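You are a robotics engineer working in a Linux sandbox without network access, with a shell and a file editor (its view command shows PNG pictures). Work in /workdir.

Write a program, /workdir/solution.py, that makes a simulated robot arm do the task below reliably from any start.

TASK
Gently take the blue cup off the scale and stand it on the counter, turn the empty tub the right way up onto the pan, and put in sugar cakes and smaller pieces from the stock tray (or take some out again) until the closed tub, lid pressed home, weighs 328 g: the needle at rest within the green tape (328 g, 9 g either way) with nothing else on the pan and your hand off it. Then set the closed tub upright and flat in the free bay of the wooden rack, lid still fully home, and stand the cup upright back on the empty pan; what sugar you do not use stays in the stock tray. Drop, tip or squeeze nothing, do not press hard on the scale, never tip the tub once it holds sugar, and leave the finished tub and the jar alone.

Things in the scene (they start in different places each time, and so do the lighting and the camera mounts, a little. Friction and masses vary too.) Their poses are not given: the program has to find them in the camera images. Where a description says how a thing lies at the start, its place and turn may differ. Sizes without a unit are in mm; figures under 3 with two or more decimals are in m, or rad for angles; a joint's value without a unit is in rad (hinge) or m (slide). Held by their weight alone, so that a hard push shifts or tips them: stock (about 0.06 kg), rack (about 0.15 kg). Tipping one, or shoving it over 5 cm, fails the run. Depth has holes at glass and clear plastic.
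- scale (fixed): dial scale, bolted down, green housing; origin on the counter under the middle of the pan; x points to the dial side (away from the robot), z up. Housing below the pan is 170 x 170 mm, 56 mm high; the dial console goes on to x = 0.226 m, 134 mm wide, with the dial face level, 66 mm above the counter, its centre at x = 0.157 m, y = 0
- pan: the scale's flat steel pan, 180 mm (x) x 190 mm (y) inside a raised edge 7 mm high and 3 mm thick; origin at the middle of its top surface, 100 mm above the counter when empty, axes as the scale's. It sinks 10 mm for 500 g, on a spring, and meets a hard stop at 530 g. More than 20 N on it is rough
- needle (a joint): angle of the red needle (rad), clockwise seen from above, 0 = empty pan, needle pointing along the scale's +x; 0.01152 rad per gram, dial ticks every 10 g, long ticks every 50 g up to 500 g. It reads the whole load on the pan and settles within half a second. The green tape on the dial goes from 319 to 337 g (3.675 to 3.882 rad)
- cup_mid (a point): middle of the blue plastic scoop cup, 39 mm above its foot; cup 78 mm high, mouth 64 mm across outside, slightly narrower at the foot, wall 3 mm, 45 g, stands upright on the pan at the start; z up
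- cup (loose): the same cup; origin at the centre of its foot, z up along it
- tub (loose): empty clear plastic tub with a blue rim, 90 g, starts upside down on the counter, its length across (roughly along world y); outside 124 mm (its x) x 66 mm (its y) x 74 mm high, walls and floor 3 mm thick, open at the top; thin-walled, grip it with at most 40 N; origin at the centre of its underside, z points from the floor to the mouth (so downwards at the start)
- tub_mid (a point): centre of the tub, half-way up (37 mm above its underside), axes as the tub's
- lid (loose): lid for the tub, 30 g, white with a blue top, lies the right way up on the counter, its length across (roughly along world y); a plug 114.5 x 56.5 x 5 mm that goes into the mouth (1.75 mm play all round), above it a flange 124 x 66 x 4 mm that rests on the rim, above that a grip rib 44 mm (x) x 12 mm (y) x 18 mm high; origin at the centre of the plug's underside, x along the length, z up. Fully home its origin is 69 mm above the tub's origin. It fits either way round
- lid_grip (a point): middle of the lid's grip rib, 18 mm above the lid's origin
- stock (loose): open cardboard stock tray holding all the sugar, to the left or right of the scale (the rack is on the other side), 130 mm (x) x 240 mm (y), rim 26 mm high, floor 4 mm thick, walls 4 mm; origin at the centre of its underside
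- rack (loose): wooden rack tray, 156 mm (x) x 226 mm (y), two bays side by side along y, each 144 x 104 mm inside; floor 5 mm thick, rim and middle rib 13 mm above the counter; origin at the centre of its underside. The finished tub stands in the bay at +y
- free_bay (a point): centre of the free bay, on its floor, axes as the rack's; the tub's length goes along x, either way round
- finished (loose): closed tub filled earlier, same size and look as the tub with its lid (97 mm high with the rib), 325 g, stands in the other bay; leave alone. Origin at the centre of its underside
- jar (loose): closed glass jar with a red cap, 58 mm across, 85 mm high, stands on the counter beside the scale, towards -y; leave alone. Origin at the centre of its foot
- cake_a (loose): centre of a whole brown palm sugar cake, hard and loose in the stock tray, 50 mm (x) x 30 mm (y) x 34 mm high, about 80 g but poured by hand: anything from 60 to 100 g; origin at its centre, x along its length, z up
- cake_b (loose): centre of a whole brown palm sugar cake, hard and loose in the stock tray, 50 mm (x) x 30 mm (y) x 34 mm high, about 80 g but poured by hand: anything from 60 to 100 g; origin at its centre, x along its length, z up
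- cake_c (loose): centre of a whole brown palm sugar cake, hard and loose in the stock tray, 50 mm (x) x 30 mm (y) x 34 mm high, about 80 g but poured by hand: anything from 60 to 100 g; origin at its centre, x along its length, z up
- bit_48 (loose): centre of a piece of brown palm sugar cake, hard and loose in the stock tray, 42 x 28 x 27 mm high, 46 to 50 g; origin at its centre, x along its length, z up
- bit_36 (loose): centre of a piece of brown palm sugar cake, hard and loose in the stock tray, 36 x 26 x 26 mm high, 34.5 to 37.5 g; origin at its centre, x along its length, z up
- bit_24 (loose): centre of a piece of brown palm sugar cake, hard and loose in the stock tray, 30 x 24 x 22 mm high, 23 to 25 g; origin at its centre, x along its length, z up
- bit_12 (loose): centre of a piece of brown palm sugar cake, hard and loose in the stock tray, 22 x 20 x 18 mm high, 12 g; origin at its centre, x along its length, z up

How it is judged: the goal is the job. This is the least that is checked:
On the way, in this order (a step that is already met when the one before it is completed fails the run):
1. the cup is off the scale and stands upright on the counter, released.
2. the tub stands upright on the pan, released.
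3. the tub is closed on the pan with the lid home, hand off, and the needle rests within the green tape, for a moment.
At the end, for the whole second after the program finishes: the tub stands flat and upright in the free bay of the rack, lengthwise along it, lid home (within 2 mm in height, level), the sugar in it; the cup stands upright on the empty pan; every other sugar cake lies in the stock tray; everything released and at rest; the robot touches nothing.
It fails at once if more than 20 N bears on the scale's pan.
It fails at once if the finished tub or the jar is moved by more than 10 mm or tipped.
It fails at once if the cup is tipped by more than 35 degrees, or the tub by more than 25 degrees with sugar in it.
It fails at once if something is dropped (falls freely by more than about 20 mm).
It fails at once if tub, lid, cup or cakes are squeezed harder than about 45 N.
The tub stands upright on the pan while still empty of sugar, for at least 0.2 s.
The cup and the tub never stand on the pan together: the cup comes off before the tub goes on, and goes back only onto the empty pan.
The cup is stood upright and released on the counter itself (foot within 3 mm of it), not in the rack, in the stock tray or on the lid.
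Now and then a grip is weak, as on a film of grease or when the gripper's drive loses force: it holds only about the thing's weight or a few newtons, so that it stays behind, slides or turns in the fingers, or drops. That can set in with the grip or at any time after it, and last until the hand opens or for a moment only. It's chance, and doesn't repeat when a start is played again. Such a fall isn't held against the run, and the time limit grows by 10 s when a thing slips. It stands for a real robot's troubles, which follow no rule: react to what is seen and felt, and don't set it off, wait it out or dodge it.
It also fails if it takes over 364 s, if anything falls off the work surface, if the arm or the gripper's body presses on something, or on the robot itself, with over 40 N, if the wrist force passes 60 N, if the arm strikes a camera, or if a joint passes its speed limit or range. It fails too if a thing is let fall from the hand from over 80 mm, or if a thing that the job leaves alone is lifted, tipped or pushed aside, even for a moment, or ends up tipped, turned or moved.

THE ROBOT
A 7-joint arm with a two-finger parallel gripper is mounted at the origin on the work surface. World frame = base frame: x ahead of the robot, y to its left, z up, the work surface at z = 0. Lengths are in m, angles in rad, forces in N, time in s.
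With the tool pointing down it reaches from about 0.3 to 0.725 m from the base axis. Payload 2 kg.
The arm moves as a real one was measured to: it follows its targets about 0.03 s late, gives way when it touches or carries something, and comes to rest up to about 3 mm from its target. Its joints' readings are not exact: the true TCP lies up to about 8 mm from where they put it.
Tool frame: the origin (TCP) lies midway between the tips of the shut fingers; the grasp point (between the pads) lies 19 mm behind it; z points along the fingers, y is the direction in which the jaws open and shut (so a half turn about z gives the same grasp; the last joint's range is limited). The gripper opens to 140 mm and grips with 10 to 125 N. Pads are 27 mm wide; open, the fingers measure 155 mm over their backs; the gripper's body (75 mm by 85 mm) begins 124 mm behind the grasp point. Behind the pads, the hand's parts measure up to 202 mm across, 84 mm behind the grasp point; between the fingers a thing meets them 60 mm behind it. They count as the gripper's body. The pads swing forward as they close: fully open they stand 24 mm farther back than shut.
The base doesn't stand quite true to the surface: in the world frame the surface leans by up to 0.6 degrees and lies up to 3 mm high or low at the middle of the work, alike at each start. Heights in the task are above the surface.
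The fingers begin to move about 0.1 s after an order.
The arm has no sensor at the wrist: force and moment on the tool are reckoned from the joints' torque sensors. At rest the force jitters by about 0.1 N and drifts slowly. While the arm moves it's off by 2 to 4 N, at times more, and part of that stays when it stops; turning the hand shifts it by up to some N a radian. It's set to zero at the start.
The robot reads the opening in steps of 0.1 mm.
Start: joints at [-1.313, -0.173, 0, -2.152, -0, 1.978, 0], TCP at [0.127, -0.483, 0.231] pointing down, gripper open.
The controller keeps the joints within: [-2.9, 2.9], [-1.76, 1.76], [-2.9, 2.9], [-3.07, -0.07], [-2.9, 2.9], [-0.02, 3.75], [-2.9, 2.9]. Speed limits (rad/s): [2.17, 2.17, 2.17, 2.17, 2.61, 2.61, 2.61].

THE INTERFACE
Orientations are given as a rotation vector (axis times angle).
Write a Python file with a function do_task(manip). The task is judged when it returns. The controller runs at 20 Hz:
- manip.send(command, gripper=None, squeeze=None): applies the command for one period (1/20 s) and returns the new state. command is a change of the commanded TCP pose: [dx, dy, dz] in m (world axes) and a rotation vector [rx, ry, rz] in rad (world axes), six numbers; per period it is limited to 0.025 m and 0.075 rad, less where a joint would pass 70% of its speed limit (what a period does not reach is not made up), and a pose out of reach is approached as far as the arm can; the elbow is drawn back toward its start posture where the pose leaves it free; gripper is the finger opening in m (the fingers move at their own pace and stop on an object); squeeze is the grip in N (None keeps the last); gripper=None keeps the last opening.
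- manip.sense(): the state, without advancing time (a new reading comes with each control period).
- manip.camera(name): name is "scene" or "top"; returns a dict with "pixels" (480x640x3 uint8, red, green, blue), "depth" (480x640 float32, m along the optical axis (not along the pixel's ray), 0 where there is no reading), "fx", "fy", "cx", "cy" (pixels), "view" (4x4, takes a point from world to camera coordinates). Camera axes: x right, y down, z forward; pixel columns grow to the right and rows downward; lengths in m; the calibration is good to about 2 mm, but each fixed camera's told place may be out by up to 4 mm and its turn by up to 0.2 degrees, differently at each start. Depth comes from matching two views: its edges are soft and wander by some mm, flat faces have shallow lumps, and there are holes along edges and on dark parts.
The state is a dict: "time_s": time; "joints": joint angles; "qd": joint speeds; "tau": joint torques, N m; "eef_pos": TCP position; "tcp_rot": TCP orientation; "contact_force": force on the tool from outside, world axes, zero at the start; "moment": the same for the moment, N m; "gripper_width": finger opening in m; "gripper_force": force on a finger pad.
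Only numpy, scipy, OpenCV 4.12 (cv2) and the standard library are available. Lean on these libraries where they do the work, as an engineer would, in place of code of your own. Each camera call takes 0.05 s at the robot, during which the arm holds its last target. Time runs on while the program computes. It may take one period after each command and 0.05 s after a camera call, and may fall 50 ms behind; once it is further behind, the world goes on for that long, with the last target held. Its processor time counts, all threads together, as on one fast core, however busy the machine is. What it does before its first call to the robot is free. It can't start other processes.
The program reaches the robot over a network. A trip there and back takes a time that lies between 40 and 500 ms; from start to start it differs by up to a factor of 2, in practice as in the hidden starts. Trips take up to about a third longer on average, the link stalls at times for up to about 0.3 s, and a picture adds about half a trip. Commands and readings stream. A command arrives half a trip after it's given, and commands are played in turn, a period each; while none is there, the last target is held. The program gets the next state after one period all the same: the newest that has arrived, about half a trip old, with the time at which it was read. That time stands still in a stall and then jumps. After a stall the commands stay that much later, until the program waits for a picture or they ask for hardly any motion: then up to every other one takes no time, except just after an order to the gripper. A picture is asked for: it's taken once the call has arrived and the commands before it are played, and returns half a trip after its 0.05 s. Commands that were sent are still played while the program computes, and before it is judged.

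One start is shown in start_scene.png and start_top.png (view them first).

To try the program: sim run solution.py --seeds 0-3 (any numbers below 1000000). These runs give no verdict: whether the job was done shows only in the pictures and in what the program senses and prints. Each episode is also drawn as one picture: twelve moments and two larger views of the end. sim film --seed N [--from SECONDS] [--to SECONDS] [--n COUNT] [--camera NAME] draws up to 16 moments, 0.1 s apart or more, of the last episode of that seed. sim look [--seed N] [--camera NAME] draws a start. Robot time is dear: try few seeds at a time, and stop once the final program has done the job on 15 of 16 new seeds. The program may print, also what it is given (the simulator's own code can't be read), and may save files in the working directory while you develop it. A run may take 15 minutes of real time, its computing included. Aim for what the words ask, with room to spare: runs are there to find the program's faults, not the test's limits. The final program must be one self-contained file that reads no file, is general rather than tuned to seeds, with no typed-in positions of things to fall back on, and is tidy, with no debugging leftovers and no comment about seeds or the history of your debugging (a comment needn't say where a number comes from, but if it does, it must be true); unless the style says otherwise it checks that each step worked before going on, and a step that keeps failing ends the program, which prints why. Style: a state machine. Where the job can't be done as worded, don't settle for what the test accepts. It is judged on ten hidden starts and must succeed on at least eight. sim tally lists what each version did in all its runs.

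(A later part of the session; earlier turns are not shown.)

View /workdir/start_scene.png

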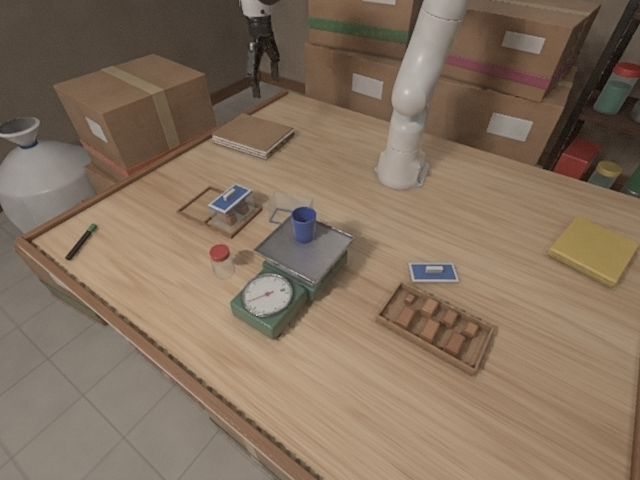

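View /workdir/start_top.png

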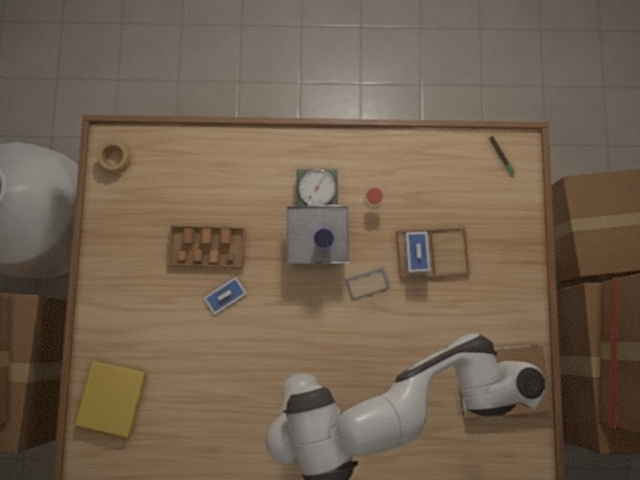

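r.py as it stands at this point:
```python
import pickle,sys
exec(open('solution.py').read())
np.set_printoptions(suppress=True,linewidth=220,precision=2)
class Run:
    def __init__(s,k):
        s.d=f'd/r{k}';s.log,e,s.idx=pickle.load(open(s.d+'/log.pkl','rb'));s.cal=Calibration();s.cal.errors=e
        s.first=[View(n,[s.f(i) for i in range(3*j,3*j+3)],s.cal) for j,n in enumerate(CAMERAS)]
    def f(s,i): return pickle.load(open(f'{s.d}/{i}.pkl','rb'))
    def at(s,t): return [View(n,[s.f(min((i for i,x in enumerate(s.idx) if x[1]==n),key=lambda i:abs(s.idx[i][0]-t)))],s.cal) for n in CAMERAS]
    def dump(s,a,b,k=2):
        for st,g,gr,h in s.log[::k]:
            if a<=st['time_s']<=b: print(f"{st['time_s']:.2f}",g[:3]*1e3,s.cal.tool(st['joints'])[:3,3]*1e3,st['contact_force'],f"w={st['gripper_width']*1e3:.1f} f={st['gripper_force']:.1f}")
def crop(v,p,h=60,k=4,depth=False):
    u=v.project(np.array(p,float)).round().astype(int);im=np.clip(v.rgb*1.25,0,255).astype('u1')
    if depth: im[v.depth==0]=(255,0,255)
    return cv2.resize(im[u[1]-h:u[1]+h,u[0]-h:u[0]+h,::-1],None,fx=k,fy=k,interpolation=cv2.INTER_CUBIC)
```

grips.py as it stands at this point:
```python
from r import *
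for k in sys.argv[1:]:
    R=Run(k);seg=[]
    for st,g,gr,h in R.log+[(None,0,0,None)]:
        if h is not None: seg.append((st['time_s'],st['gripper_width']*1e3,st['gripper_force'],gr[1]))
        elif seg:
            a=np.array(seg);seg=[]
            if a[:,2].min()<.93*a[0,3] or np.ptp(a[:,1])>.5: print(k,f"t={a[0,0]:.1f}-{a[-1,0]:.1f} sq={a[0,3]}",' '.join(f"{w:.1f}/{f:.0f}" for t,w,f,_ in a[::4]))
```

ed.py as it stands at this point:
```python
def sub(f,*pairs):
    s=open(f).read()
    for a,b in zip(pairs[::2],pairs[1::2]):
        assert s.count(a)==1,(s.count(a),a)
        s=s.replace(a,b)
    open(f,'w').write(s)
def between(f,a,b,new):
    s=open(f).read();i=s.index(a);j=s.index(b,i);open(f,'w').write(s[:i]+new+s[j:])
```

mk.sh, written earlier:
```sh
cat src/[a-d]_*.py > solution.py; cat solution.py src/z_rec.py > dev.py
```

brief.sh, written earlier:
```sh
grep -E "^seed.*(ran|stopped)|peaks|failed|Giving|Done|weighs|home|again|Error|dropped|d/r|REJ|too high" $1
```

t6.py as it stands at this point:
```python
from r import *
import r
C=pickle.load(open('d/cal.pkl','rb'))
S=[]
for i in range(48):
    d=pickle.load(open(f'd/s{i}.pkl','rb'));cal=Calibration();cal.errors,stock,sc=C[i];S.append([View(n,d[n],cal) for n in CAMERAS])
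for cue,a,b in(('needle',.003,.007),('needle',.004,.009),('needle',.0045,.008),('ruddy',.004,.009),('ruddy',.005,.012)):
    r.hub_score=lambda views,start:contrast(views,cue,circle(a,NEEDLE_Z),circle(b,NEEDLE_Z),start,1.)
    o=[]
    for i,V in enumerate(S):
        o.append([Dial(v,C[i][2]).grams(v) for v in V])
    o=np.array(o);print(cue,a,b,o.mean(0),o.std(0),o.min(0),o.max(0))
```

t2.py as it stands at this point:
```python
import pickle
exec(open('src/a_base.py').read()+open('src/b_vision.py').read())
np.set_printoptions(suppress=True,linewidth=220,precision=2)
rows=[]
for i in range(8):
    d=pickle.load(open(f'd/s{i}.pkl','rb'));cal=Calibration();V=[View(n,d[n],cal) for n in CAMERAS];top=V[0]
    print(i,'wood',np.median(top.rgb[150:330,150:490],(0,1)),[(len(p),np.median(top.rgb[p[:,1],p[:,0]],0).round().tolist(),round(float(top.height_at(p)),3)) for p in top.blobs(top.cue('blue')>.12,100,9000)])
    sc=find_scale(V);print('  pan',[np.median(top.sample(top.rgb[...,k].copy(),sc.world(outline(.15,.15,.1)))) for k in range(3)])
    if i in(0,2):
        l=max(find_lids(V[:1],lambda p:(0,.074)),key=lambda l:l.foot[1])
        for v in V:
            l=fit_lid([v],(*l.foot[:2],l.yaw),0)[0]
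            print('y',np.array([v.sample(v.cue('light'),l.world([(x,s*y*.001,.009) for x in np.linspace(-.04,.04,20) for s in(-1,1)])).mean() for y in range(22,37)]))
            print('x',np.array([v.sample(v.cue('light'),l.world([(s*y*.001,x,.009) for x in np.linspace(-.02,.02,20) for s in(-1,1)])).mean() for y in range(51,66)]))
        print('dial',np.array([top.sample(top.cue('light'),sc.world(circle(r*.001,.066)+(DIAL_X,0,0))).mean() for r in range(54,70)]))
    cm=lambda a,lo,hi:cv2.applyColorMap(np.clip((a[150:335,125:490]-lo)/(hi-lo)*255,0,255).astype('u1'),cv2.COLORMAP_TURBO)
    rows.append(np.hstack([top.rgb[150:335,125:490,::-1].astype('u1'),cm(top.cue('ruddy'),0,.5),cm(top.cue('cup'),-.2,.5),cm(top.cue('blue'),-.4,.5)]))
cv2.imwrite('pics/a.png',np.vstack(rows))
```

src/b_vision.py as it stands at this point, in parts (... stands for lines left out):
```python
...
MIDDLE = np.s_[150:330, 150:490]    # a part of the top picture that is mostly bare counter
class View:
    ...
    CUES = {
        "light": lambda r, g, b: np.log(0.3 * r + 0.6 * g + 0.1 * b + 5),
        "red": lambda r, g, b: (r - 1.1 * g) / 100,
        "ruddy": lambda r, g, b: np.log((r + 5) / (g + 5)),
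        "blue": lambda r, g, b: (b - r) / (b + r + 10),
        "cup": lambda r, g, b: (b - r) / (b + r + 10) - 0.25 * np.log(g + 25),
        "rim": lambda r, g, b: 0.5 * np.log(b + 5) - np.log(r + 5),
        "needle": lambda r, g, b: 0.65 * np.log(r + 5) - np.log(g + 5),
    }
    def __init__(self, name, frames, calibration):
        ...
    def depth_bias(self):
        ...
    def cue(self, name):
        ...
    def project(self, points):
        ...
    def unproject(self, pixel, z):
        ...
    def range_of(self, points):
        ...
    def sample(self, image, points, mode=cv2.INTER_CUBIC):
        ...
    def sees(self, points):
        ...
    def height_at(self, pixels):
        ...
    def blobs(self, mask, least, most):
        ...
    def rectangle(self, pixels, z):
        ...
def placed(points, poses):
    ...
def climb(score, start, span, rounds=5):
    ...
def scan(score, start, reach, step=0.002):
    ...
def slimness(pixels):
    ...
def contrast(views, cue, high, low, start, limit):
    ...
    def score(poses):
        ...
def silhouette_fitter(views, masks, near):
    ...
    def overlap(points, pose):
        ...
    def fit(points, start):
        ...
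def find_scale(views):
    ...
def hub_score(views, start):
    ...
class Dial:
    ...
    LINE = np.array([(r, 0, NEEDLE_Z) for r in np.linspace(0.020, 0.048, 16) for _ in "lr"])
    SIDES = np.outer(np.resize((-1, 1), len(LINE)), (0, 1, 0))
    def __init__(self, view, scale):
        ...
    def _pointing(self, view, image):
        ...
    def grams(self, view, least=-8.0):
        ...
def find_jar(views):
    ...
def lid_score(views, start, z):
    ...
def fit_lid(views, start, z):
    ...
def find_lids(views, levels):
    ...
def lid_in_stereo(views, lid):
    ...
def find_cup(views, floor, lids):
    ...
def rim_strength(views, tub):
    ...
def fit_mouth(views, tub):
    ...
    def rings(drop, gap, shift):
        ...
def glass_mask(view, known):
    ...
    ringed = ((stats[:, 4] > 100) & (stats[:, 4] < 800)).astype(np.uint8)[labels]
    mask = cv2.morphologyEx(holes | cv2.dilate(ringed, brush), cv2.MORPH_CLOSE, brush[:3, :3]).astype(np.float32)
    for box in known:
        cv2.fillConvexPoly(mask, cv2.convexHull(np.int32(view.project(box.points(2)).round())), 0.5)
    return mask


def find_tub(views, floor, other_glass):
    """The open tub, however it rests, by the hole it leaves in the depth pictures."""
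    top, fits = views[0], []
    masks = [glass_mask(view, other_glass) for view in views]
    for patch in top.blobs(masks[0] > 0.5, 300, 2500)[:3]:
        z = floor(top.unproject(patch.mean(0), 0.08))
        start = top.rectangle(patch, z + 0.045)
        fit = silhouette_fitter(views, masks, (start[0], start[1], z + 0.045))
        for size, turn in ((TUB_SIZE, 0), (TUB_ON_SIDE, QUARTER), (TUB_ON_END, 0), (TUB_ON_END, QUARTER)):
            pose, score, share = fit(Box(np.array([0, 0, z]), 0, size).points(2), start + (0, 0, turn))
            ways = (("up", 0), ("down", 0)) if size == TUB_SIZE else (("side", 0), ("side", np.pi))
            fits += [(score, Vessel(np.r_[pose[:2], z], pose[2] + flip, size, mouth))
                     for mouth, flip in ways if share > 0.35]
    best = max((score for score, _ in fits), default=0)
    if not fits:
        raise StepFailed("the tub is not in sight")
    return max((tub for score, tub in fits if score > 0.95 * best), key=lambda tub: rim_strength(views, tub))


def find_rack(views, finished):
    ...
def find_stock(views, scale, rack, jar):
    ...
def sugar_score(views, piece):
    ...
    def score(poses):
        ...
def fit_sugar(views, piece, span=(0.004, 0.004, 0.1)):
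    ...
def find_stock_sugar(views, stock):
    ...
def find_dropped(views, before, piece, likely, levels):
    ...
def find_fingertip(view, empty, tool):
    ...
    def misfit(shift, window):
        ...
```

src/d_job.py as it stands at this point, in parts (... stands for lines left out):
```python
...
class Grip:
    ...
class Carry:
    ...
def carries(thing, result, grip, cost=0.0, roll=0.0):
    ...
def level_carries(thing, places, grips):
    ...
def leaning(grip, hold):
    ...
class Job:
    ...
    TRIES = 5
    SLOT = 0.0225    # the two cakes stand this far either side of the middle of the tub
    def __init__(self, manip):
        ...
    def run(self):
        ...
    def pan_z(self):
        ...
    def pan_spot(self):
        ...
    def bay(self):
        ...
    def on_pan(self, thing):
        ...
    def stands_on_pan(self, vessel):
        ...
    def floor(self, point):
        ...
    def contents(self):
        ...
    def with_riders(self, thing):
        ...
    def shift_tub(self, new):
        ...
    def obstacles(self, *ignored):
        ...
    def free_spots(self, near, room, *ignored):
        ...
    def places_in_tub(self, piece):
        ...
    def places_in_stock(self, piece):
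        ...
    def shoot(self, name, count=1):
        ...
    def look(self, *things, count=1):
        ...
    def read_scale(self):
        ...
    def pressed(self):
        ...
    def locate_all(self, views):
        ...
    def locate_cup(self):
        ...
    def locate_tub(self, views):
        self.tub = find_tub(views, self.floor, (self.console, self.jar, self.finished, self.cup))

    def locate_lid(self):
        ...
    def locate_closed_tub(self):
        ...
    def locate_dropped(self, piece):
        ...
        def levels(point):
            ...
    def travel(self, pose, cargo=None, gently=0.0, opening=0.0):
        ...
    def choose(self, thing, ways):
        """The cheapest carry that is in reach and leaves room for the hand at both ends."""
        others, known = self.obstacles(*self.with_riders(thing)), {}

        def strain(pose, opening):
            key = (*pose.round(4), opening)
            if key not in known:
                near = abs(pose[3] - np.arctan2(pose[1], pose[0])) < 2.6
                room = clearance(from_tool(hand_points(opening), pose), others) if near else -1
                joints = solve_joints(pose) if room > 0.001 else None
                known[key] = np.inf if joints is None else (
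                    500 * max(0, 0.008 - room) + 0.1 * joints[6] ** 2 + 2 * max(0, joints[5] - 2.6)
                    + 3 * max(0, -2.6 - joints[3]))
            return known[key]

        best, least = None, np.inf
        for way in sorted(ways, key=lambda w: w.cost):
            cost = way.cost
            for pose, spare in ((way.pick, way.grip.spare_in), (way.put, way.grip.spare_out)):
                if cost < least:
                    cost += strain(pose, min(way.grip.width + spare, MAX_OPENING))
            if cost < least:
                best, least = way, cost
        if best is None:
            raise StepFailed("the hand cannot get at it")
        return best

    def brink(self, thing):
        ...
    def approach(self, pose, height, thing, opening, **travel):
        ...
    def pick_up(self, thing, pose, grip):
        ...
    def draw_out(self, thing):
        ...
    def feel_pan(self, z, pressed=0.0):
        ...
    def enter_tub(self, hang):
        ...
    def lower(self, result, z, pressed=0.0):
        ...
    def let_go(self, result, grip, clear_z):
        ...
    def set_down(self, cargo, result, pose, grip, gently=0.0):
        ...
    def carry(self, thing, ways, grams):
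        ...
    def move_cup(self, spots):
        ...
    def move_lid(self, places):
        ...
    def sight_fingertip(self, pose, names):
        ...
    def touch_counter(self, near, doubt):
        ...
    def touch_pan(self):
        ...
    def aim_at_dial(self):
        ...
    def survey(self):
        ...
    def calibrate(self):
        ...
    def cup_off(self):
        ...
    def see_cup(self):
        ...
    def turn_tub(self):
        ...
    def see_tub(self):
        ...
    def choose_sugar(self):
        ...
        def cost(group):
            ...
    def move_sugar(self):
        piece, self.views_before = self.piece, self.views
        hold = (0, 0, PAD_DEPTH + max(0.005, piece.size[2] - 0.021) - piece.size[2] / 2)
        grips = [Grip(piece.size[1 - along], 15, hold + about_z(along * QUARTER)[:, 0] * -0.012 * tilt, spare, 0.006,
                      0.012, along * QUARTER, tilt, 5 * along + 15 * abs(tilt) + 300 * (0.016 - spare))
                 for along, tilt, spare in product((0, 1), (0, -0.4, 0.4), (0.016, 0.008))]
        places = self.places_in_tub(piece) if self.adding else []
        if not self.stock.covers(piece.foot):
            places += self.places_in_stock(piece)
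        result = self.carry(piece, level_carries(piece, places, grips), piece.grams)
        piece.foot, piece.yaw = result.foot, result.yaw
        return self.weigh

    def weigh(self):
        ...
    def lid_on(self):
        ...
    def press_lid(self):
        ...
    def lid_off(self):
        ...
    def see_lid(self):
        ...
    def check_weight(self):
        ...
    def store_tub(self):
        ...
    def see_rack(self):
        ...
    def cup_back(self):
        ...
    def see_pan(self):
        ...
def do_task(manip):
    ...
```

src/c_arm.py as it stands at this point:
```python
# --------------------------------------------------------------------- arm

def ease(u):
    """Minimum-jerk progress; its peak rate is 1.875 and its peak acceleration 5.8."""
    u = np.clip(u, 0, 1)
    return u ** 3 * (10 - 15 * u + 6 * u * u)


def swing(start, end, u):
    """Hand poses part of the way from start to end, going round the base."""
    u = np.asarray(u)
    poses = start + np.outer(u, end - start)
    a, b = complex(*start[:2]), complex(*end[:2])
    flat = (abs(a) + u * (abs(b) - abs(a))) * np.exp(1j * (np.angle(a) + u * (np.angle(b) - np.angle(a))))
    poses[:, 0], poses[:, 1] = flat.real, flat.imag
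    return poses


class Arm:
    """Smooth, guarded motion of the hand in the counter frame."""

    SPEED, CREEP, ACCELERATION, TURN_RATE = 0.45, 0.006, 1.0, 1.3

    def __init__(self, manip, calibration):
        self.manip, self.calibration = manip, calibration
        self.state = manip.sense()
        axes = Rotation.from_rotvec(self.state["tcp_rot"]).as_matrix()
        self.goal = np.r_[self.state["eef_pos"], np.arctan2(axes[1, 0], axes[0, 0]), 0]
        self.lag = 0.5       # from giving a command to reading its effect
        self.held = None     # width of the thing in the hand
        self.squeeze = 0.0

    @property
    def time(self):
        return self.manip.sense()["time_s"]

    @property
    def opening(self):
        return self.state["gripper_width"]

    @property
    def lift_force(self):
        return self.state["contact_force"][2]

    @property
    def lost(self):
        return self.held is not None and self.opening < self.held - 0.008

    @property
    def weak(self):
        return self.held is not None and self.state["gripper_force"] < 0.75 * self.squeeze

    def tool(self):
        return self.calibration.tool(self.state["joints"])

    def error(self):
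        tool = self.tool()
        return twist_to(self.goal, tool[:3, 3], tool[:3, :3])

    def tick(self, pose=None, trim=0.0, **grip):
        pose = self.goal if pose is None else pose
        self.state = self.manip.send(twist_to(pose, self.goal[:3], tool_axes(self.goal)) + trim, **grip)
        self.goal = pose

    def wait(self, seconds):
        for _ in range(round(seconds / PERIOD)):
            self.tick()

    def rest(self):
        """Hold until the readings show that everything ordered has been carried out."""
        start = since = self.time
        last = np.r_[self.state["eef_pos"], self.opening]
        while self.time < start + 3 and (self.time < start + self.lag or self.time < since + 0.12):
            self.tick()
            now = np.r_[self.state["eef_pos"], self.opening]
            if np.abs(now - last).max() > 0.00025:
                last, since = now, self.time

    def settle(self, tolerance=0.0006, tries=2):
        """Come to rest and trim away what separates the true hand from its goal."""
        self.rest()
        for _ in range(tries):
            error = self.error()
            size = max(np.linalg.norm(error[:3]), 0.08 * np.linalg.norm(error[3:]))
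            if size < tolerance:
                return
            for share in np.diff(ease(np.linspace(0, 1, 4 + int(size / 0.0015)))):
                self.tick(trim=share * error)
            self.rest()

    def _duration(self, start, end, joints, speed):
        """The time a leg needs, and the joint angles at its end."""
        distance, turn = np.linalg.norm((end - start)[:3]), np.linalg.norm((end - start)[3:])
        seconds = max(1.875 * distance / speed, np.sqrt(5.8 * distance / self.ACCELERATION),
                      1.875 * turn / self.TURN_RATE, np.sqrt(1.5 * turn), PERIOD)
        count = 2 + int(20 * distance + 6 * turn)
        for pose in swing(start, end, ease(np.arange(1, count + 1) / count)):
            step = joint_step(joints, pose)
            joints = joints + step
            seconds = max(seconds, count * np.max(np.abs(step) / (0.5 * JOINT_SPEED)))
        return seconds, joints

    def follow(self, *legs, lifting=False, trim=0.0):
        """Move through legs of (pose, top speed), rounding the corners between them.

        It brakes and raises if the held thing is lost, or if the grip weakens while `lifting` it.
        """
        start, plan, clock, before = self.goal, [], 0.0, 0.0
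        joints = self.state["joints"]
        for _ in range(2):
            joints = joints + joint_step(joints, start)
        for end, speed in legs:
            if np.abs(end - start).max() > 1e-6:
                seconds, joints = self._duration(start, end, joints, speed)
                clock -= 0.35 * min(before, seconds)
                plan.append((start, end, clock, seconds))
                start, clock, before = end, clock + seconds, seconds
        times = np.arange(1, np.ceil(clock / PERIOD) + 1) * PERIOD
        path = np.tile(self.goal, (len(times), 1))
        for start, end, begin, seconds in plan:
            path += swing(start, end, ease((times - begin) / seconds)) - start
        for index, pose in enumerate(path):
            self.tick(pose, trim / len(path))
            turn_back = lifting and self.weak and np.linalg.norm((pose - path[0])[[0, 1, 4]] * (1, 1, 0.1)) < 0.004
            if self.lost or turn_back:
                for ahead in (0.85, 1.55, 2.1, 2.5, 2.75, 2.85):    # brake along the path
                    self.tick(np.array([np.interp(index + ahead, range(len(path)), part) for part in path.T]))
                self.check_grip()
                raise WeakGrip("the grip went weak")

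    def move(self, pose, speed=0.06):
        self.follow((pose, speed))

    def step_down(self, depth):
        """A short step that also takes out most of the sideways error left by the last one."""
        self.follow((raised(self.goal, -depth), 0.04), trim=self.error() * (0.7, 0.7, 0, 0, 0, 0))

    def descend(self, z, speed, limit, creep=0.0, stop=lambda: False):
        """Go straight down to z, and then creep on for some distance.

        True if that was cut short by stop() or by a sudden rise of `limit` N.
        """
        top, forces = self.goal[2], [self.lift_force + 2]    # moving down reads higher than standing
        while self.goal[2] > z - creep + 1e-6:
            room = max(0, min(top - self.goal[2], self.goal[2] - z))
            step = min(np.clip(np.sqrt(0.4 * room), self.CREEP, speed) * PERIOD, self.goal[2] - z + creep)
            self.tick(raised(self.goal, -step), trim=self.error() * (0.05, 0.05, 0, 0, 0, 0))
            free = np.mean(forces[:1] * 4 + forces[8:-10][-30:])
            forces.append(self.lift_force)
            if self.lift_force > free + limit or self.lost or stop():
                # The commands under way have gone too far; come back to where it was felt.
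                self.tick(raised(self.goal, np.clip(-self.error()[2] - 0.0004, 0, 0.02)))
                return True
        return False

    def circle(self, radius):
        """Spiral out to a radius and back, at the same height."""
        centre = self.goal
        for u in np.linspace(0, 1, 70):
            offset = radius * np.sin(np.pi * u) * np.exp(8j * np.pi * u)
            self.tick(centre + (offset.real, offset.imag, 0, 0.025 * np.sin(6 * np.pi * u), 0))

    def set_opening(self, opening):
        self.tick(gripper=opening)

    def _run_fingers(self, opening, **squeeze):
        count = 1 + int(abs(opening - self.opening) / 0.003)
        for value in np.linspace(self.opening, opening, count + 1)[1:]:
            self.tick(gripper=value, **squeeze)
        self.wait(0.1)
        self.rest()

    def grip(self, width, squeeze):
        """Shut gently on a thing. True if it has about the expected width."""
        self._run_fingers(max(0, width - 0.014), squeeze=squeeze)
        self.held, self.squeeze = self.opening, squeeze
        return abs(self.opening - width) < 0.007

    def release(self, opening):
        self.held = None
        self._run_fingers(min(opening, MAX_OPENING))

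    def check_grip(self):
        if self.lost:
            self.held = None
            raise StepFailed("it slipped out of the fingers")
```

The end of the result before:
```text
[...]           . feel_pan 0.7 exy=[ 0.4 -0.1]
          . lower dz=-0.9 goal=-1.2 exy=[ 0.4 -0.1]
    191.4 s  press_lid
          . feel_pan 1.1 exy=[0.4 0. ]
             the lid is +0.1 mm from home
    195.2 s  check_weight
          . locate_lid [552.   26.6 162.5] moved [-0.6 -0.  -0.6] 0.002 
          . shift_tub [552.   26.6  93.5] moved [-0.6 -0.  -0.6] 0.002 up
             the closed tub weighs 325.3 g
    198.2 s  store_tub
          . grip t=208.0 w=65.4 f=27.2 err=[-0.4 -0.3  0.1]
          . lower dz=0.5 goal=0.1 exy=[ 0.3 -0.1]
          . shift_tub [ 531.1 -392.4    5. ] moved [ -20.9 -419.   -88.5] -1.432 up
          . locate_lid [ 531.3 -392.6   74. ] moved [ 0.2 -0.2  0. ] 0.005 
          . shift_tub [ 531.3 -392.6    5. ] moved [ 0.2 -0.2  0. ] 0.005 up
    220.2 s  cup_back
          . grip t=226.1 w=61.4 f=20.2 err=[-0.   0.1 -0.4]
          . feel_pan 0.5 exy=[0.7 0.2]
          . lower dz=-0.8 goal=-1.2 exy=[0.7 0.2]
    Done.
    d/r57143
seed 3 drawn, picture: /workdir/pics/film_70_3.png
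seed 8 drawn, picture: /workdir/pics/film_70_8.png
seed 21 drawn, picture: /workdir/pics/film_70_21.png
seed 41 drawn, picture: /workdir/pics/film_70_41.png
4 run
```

```bash
cd /workdir; cat > inj.py <<'E'
import pickle,sys
cfg=eval(sys.argv[1])
cfg={int(abs(pickle.load(open(f'd/s{i}.pkl','rb'))['top'][0]['view'][0,3])*1e7):v for i,v in cfg.items()}
open('inject.py','w').write(open('dev.py').read()+'''
CFG=%r
ST={'n':Counter(),'arm':None,'t':0}
_sd=Job.set_down
def sd(s,cargo,result,pose,grip,gently=0.):
    th=cargo[0];k='sugar' if isinstance(th,Sugar) else 'cup' if th is s.cup else 'lid' if th is s.lid else 'full' if s.contents() else 'tub'
    ST['n'][k]+=1;c=CFG[int(abs(s.manip.fr[0][2]['view'][0,3])*1e7)]
    if 'lidg' in c and k=='tub': s.lid_grams=c['lidg']
    f=c.get(k+str(ST['n'][k]))
    if f: ST['arm']=(s.arm.goal.copy(),pose.copy(),f)
    return _sd(s,cargo,result,pose,grip,gently)
Job.set_down=sd
_send=Rec.send
def send(s,c,gripper=None,squeeze=None):
    if ST['arm'] is not None:
        a,b,f=ST['arm']
        if np.linalg.norm((s.job.arm.goal-b)[:2])<=(1-f)*np.linalg.norm((a-b)[:2])+1e-5 and s.job.arm.held:
            ST['arm']=None;ST['t']=8;ST['g']=s.g[0];gripper=s.job.arm.held+.004;print('INJECTED dropped',s.job.arm.time)
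    elif ST['t']:
        ST['t']-=1
        if not ST['t']: gripper=ST['g']
    return _send(s,c,gripper,squeeze)
Rec.send=send
'''%cfg)
E
python3 inj.py "{9:{'sugar1':.4,'sugar3':1},10:{'lid1':.3,'full1':.3},11:{'tub2':.3,'cup2':.3},12:{'lidg':14}}"; sim run inject.py --seeds 9-12 > o2.txt; sh brief.sh o2.txt; tail -6 o2.txt
```

```text
seed 9: ran (143.12 s, 2.25 s of it while the program computed)
  peaks (forces smoothed over 0.04 s; joint_speed as a share of its limit): {'wrist_N': 11.16, 'joint_speed': 0.53}
    101.9 s  the grip is weak; gripping again
    120.2 s  see_tub failed: the tub is not in sight
             the open tub weighs 90.8 g
    INJECTED dropped 133.5167
    134.8 s  move_sugar failed: it slipped out of the fingers
          . locate_dropped [593.7  46.4  96.4] 0.05 (0.05, 0.03, 0.034)
    138.4 s  move_sugar failed: the hand cannot get at it
          . locate_dropped [594.9  46.7  96.4] 0.05 (0.05, 0.034, 0.03)
    139.5 s  move_sugar failed: the hand cannot get at it
          . locate_dropped [594.8  46.9  96.4] 0.09 (0.05, 0.034, 0.03)
    140.5 s  move_sugar failed: the hand cannot get at it
          . locate_dropped [593.   46.1  96.4] 0.12 (0.05, 0.03, 0.034)
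    Giving up: move_sugar failed 5 times, last because the hand cannot get at it.
    d/r65209
seed 10: ran (199.82 s, 1.54 s of it while the program computed)
  peaks (forces smoothed over 0.04 s; joint_speed as a share of its limit): {'wrist_N': 9.31, 'joint_speed': 0.54}
     80.7 s  the grip is weak; gripping again
             the open tub weighs 91.3 g
             the open tub weighs 153.1 g
             the open tub weighs 248.4 g
             the open tub weighs 297.9 g
    INJECTED dropped 189.7583
    192.6 s  lid_on failed: it slipped out of the fingers
    195.5 s  see_lid failed: the lid is not in sight
    196.1 s  see_lid failed: the lid is not in sight
    196.9 s  see_lid failed: the lid is not in sight
    197.6 s  see_lid failed: the lid is not in sight
    Giving up: see_lid failed 5 times, last because the lid is not in sight.
    d/r274341
seed 11: ran (285.14 s, 2.15 s of it while the program computed)
  peaks (forces smoothed over 0.04 s; joint_speed as a share of its limit): {'wrist_N': 11.36, 'joint_speed': 0.53}
    INJECTED dropped 98.5833
     99.7 s  turn_tub failed: it slipped out of the fingers
             the open tub weighs 88.9 g
             the open tub weighs 166.8 g
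             the open tub weighs 260.0 g
    202.9 s  move_sugar failed: the grip went weak
          . locate_dropped [ 467.4 -245.2    4. ] 0.04 (0.036, 0.026, 0.026)
             the open tub weighs 260.2 g
             the open tub weighs 297.8 g
             the lid is -0.1 mm from home
             the closed tub weighs 327.7 g
    INJECTED dropped 276.7417
    Done.
    d/r114375
seed 12: ran (371.18 s, 2.45 s of it while the program computed)
  peaks (forces smoothed over 0.04 s; joint_speed as a share of its limit): {'wrist_N': 10.02, 'joint_speed': 0.62}
             the open tub weighs 91.3 g
             the open tub weighs 168.2 g
             the open tub weighs 247.8 g
    167.2 s  move_sugar failed: the grip went weak
          . locate_dropped [ 504.1 -323.3    4. ] -0.14 (0.042, 0.028, 0.027)
             the open tub weighs 247.7 g
    183.4 s  move_sugar failed: the grip went weak
          . locate_dropped [ 504.8 -321.7    4. ] 2.92 (0.042, 0.028, 0.027)
             the open tub weighs 248.0 g
             the open tub weighs 283.9 g
             the open tub weighs 308.5 g
             the lid is -0.2 mm from home
             the closed tub weighs 337.2 g
             the open tub weighs 308.0 g
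             the open tub weighs 283.8 g
             the open tub weighs 296.2 g
             the lid is -0.2 mm from home
             the closed tub weighs 327.2 g
    Done.
    d/r130857
    d/r130857
seed 9 drawn, picture: /workdir/pics/film_74_9.png
seed 10 drawn, picture: /workdir/pics/film_74_10.png
seed 11 drawn, picture: /workdir/pics/film_74_11.png
seed 12 drawn, picture: /workdir/pics/film_74_12.png
4 run
```

```bash
cd /workdir; python3 - <<'E'
from r import *
rows=[]
for k,t,p,d in((65209,120.1,(.55,0,.12),1),(65209,138.2,(.55,.1,.1),0),(274341,195.4,(.45,0,.05),0),(114375,285,(.5,0,.1),0)):
    R=Run(k);V=R.at(t);rows.append(np.hstack([crop(v,p,100,3.5,d)[130:570] for v in V]))
cv2.imwrite('pics/a.png',np.vstack(rows))
E
python3 grips.py 130857 114375 | cut -c1-300; sim film --seed 10 --from 189.4 --to 191.4 --n 6; grep -A12 "INJECTED dropped 98\|INJECTED dropped 276" o2.txt
```

View /workdir/pics/a.png

```text
130857 t=161.0-165.9 sq=15.0 27.3/15 27.3/15 27.3/15 27.5/10 27.6/9 27.6/9 27.6/9 27.6/9 27.6/9 27.6/9 27.6/9 27.6/9 27.6/9 27.6/9 27.6/9 27.6/9 27.6/9 27.6/9 27.6/9 27.6/9 27.6/9 27.6/9 27.6/9 27.6/9 27.6/9
130857 t=176.0-182.4 sq=15.0 27.3/15 27.3/15 27.3/15 27.3/15 27.8/4 26.9/22 26.9/22 26.9/22 26.9/22 26.9/22 26.9/22 26.9/22 26.9/22 26.9/22 26.9/22 26.9/22 26.9/22 26.9/22 26.9/22 26.9/22 26.9/22 26.9/22 26.9/22 26.9/22 26.9/22 26.9/22 26.9/22 26.9/22 26.9/22 26.9/22 26.9/22 26.9/22 26.9/23
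114375 t=96.8-99.7 sq=25.0 65.7/26 65.7/26 65.7/26 65.7/26 65.7/26 65.7/26 65.7/26 65.7/26 65.7/26 65.7/26 65.7/26 69.7/1 69.7/0 52.1/0 52.0/0
114375 t=200.2-201.7 sq=15.0 25.3/15 25.5/11 25.5/11 25.5/11 25.5/11 25.5/11 25.5/11 25.5/11 25.5/11
114375 t=275.0-279.8 sq=20.0 61.8/20 61.8/20 61.8/20 61.8/20 61.8/20 61.8/20 61.8/20 61.8/20 61.8/20 61.8/20 61.8/20 65.8/0 65.8/0 63.2/20 63.2/20 63.2/20 63.2/20 63.2/20 63.2/20 63.2/20 63.2/20 63.2/20 63.2/22
picture: /workdir/pics/part_1_10.png
    INJECTED dropped 98.5833
     99.7 s  turn_tub failed: it slipped out of the fingers
     99.7 s  see_tub
          . read_scale [-0.3 -0.4]
          . locate_tub [381.6 365.6   0. ] moved [ 41.6 125.6   0. ] -0.404 down
          . see_tub [-133.8  273.7 -100. ]
    104.1 s  turn_tub
          . choose spin=0.0 tilt=-0.79 in=0.022 yaw 1.78>2.19 to [340. 240.   0.]
          . grip t=113.7 w=65.6 f=25.7 err=[-0.6 -0.2 -0.1]
          . lower dz=-0.8 goal=-1.2 exy=[ 0.2 -0.1]
    124.7 s  see_tub
          . read_scale [-0.  -0.5]
          . locate_tub [344.4 239.1   0. ] moved [ 4.4 -0.9  0. ] -0.001 side
--
    INJECTED dropped 276.7417
          . feel_pan 30.1 exy=[-1.8  0.4]
          . lower dz=19.4 goal=13.4 exy=[-1.8  0.4]
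    281.3 s  see_pan
          . read_scale [44.7 45. ]
          . locate_cup [487.2  80.2  99.1] moved [-28.2 -11.7  -0.9] 0.0 up
    Done.
    d/r114375
seed 12: ran (371.18 s, 2.45 s of it while the program computed)
  peaks (forces smoothed over 0.04 s; joint_speed as a share of its limit): {'wrist_N': 10.02, 'joint_speed': 0.62}
  printed:
      0.0 s  survey
      2.1 s  calibrate
```

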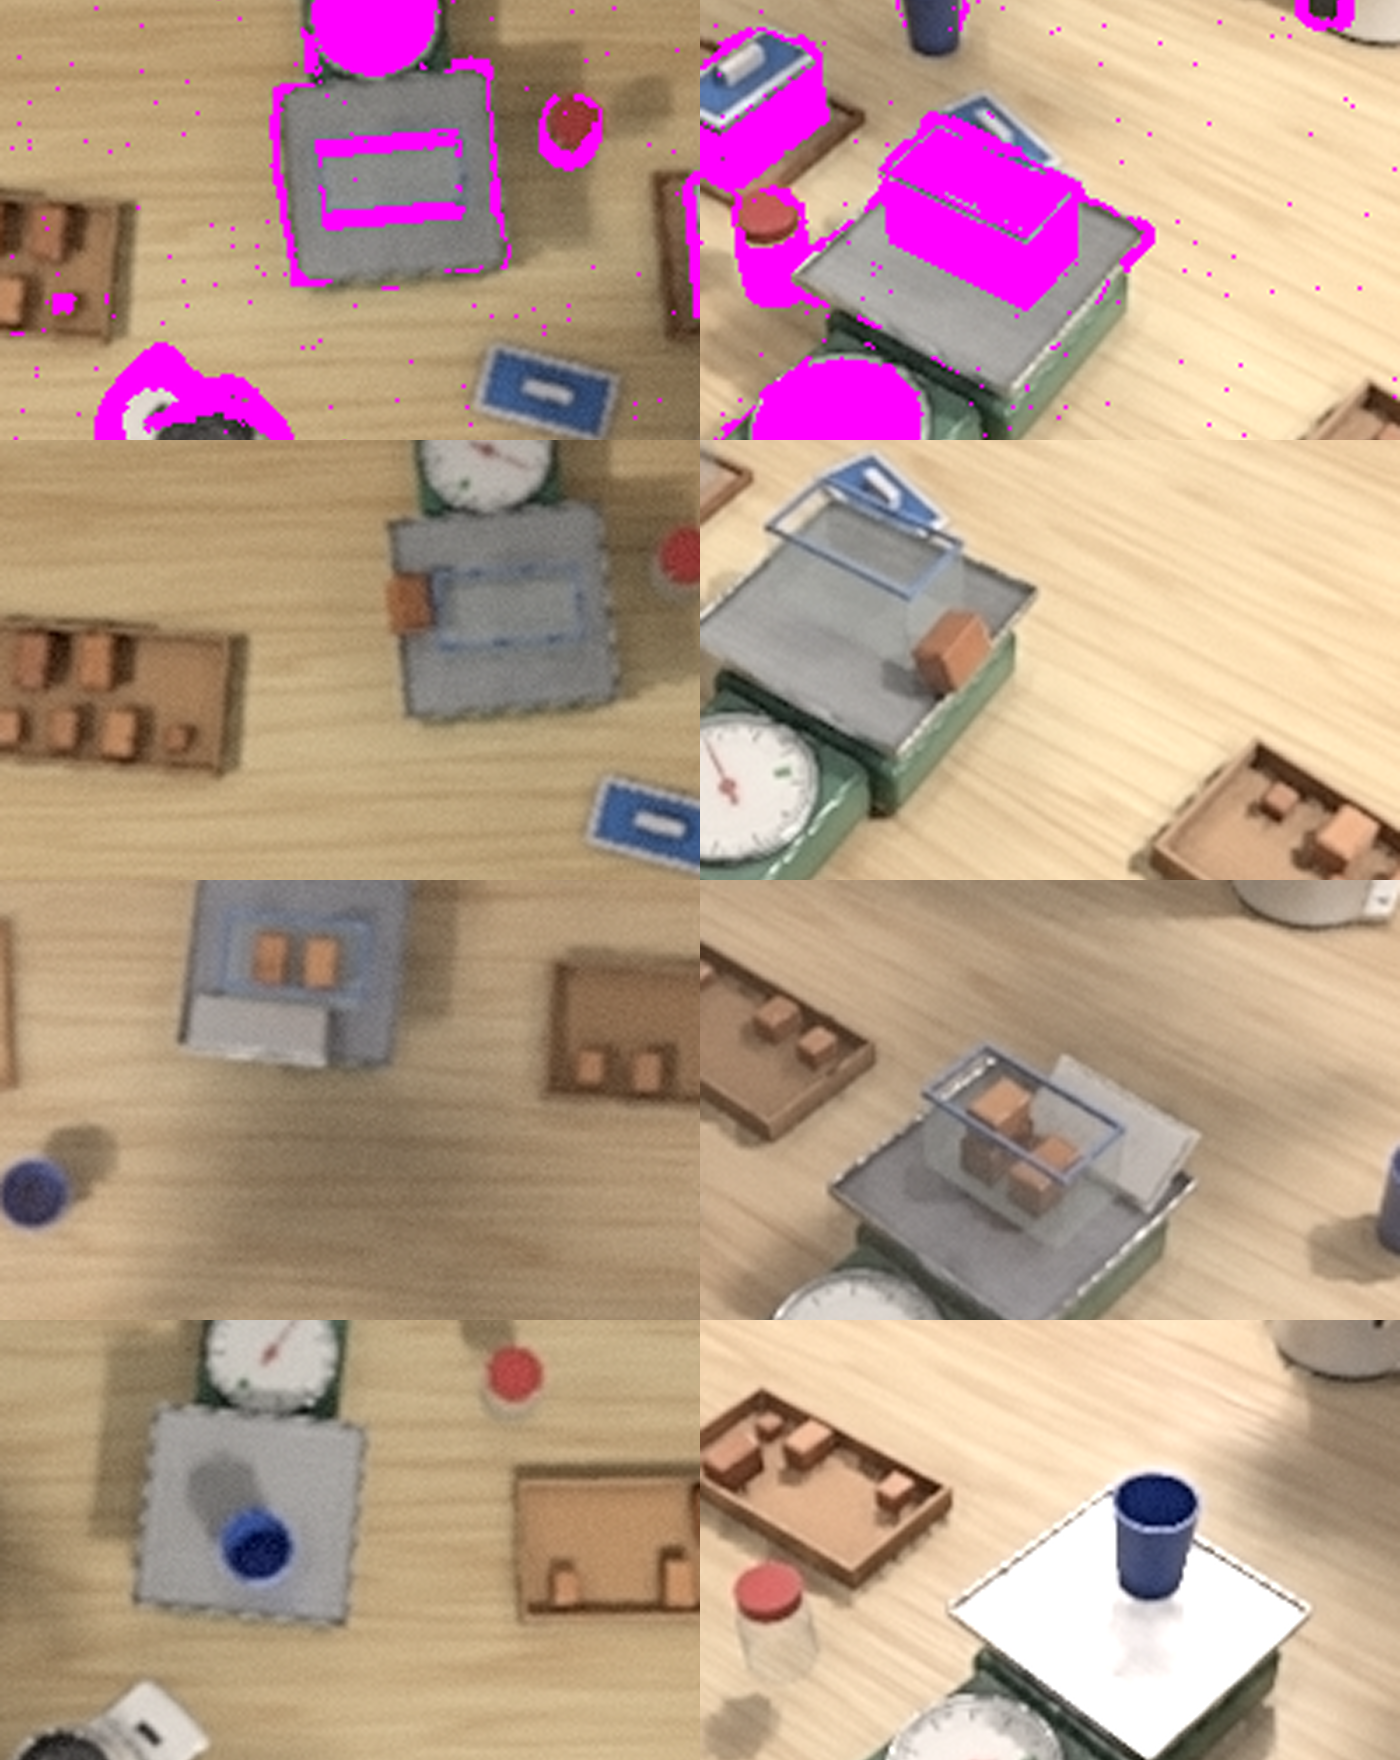

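```bash
cd /workdir; python3 - <<'E'
from ed import *
f='src/b_vision.py'
sub(f,'''    for patch in top.blobs(masks[0] > 0.5, 300, 2500)[:3]:
        z = floor(top.unproject(patch.mean(0), 0.08))
        start = top.rectangle(patch, z + 0.045)
''','''    starts = [top.rectangle(patch, floor(top.unproject(patch.mean(0), 0.08)) + 0.045)
              for patch in top.blobs(masks[0] > 0.5, 300, 2500)[:3]]
    if last is not None:    # the ring round an upright tub may be too broken to make a patch
        starts.append(last.pose)
    for start in starts:
        z = floor(start)
''','def find_tub(views, floor, other_glass):','def find_tub(views, floor, other_glass, last):')
f='src/d_job.py'
sub(f,'self.finished, self.cup))','self.finished, self.cup), self.tub)',
'''            cost = way.cost
''','''            cost = way.cost + 0.2 * abs(way.pick[3] - self.arm.goal[3])
''','''            places += self.places_in_stock(piece)
''','''            places += self.places_in_stock(piece)
        if piece.mishaps:    # an awkward grip may only do for laying it on the counter
            places += [(self.free_spots(self.stock.foot, 0.07, piece)[0], self.stock.yaw, 60)]
''','(0, -0.4, 0.4)','(0, -0.4, 0.4, -0.7, 0.7)')
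sub('src/c_arm.py','0.75 * self.squeeze','0.85 * self.squeeze')
E
sh mk.sh; python3 t4.py 0 1 3 28 44| grep -cE "True.*\]$"; python3 - <<'E'
from r import *
R=Run(65209);sc=find_scale(R.first);V=R.at(120.1)
print(find_tub(V,lambda p:.098*sc.covers(p),[Box(sc.world((DIAL_X,0,0)),sc.yaw,CONSOLE_SIZE),find_jar(V)],Vessel(sc.world((-.01,0,.1)),sc.yaw+QUARTER,TUB_SIZE)))
E
python3 inj.py "{9:{'sugar1':.4},10:{'lid1':.02,'full1':.3},13:{'sugar1':1,'sugar3':.1},14:{'cup1':.5,'sugar2':.02}}"; sim run inject.py --seeds 9,10,13,14 > o2.txt; sh brief.sh o2.txt; tail -6 o2.txt
```

```text
5
Vessel(foot=array([ 0.58, -0.04,  0.1 ]), yaw=np.float64(1.6436330209586825), size=(0.124, 0.066, 0.074), mouth='up')
seed 9: ran (297.5 s, 2.82 s of it while the program computed)
  peaks (forces smoothed over 0.04 s; joint_speed as a share of its limit): {'wrist_N': 10.81, 'joint_speed': 0.54}
             the open tub weighs 90.9 g
    126.8 s  move_sugar failed: it slipped out of the fingers
          . locate_dropped [563.6 283.2   4. ] -0.16 (0.05, 0.03, 0.034)
             the open tub weighs 91.0 g
    INJECTED dropped 137.6417
    140.4 s  move_sugar failed: it slipped out of the fingers
          . locate_dropped [580.4  47.9  96.6] 0.04 (0.05, 0.03, 0.034)
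             the open tub weighs 171.9 g
             the open tub weighs 256.6 g
             the open tub weighs 292.8 g
             the lid is +0.0 mm from home
             the closed tub weighs 323.9 g
    Done.
    d/r65209
seed 10: ran (227.83 s, 2.09 s of it while the program computed)
  peaks (forces smoothed over 0.04 s; joint_speed as a share of its limit): {'wrist_N': 9.35, 'joint_speed': 0.54}
             the open tub weighs 91.1 g
             the open tub weighs 153.0 g
             the open tub weighs 247.7 g
             the open tub weighs 297.3 g
    INJECTED dropped 182.4583
    183.6 s  lid_on failed: it slipped out of the fingers
             the open tub weighs 297.3 g
             the lid is -0.0 mm from home
             the closed tub weighs 328.1 g
    INJECTED dropped 219.7417
    220.9 s  store_tub failed: it slipped out of the fingers
    223.6 s  see_rack failed: the lid is not in sight
    224.2 s  see_rack failed: the lid is not in sight
    224.8 s  see_rack failed: the lid is not in sight
    225.5 s  see_rack failed: the lid is not in sight
    Giving up: see_rack failed 5 times, last because the lid is not in sight.
    d/r274341
seed 13: ran (278.92 s, 2.69 s of it while the program computed)
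  peaks (forces smoothed over 0.04 s; joint_speed as a share of its limit): {'wrist_N': 8.6, 'joint_speed': 0.54}
             the open tub weighs 91.2 g
    INJECTED dropped 116.5167
    118.9 s  move_sugar failed: it slipped out of the fingers
          . locate_dropped [507.5 -53.6  99.2] 2.85 (0.034, 0.03, 0.05)
    131.5 s  move_sugar failed: the fingers shut to 16 mm, not 30 mm
          . locate_dropped [505.5 -52.   99.2] 3.01 (0.034, 0.03, 0.05)
    141.3 s  it is askew in the fingers; gripping again
             the open tub weighs 189.0 g
    164.9 s  move_sugar failed: the grip went weak
          . locate_dropped [ 510.4 -400.1    4. ] 0.00 (0.05, 0.034, 0.03)
             the open tub weighs 188.7 g
    INJECTED dropped 174.9667
    176.0 s  move_sugar failed: it slipped out of the fingers
          . locate_dropped [ 555.6 -247.3    0. ] 0.14 (0.05, 0.03, 0.034)
             the open tub weighs 265.6 g
             the open tub weighs 302.8 g
             the lid is +0.1 mm from home
             the closed tub weighs 333.1 g
    Done.
    d/r70814
seed 14: ran (60.02 s, 1.4 s of it while the program computed)
  peaks (forces smoothed over 0.04 s; joint_speed as a share of its limit): {'wrist_N': 5.93, 'joint_speed': 0.59}
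    INJECTED dropped 53.4167
     54.5 s  cup_off failed: it slipped out of the fingers
     56.6 s  cup_off failed: the hand cannot get at it
     57.2 s  cup_off failed: the hand cannot get at it
     57.9 s  cup_off failed: the hand cannot get at it
    Giving up: cup_off failed 5 times, last because the hand cannot get at it.
    d/r234353
    d/r234353
seed 9 drawn, picture: /workdir/pics/film_78_9.png
seed 10 drawn, picture: /workdir/pics/film_78_10.png
seed 13 drawn, picture: /workdir/pics/film_78_13.png
seed 14 drawn, picture: /workdir/pics/film_78_14.png
4 run
```

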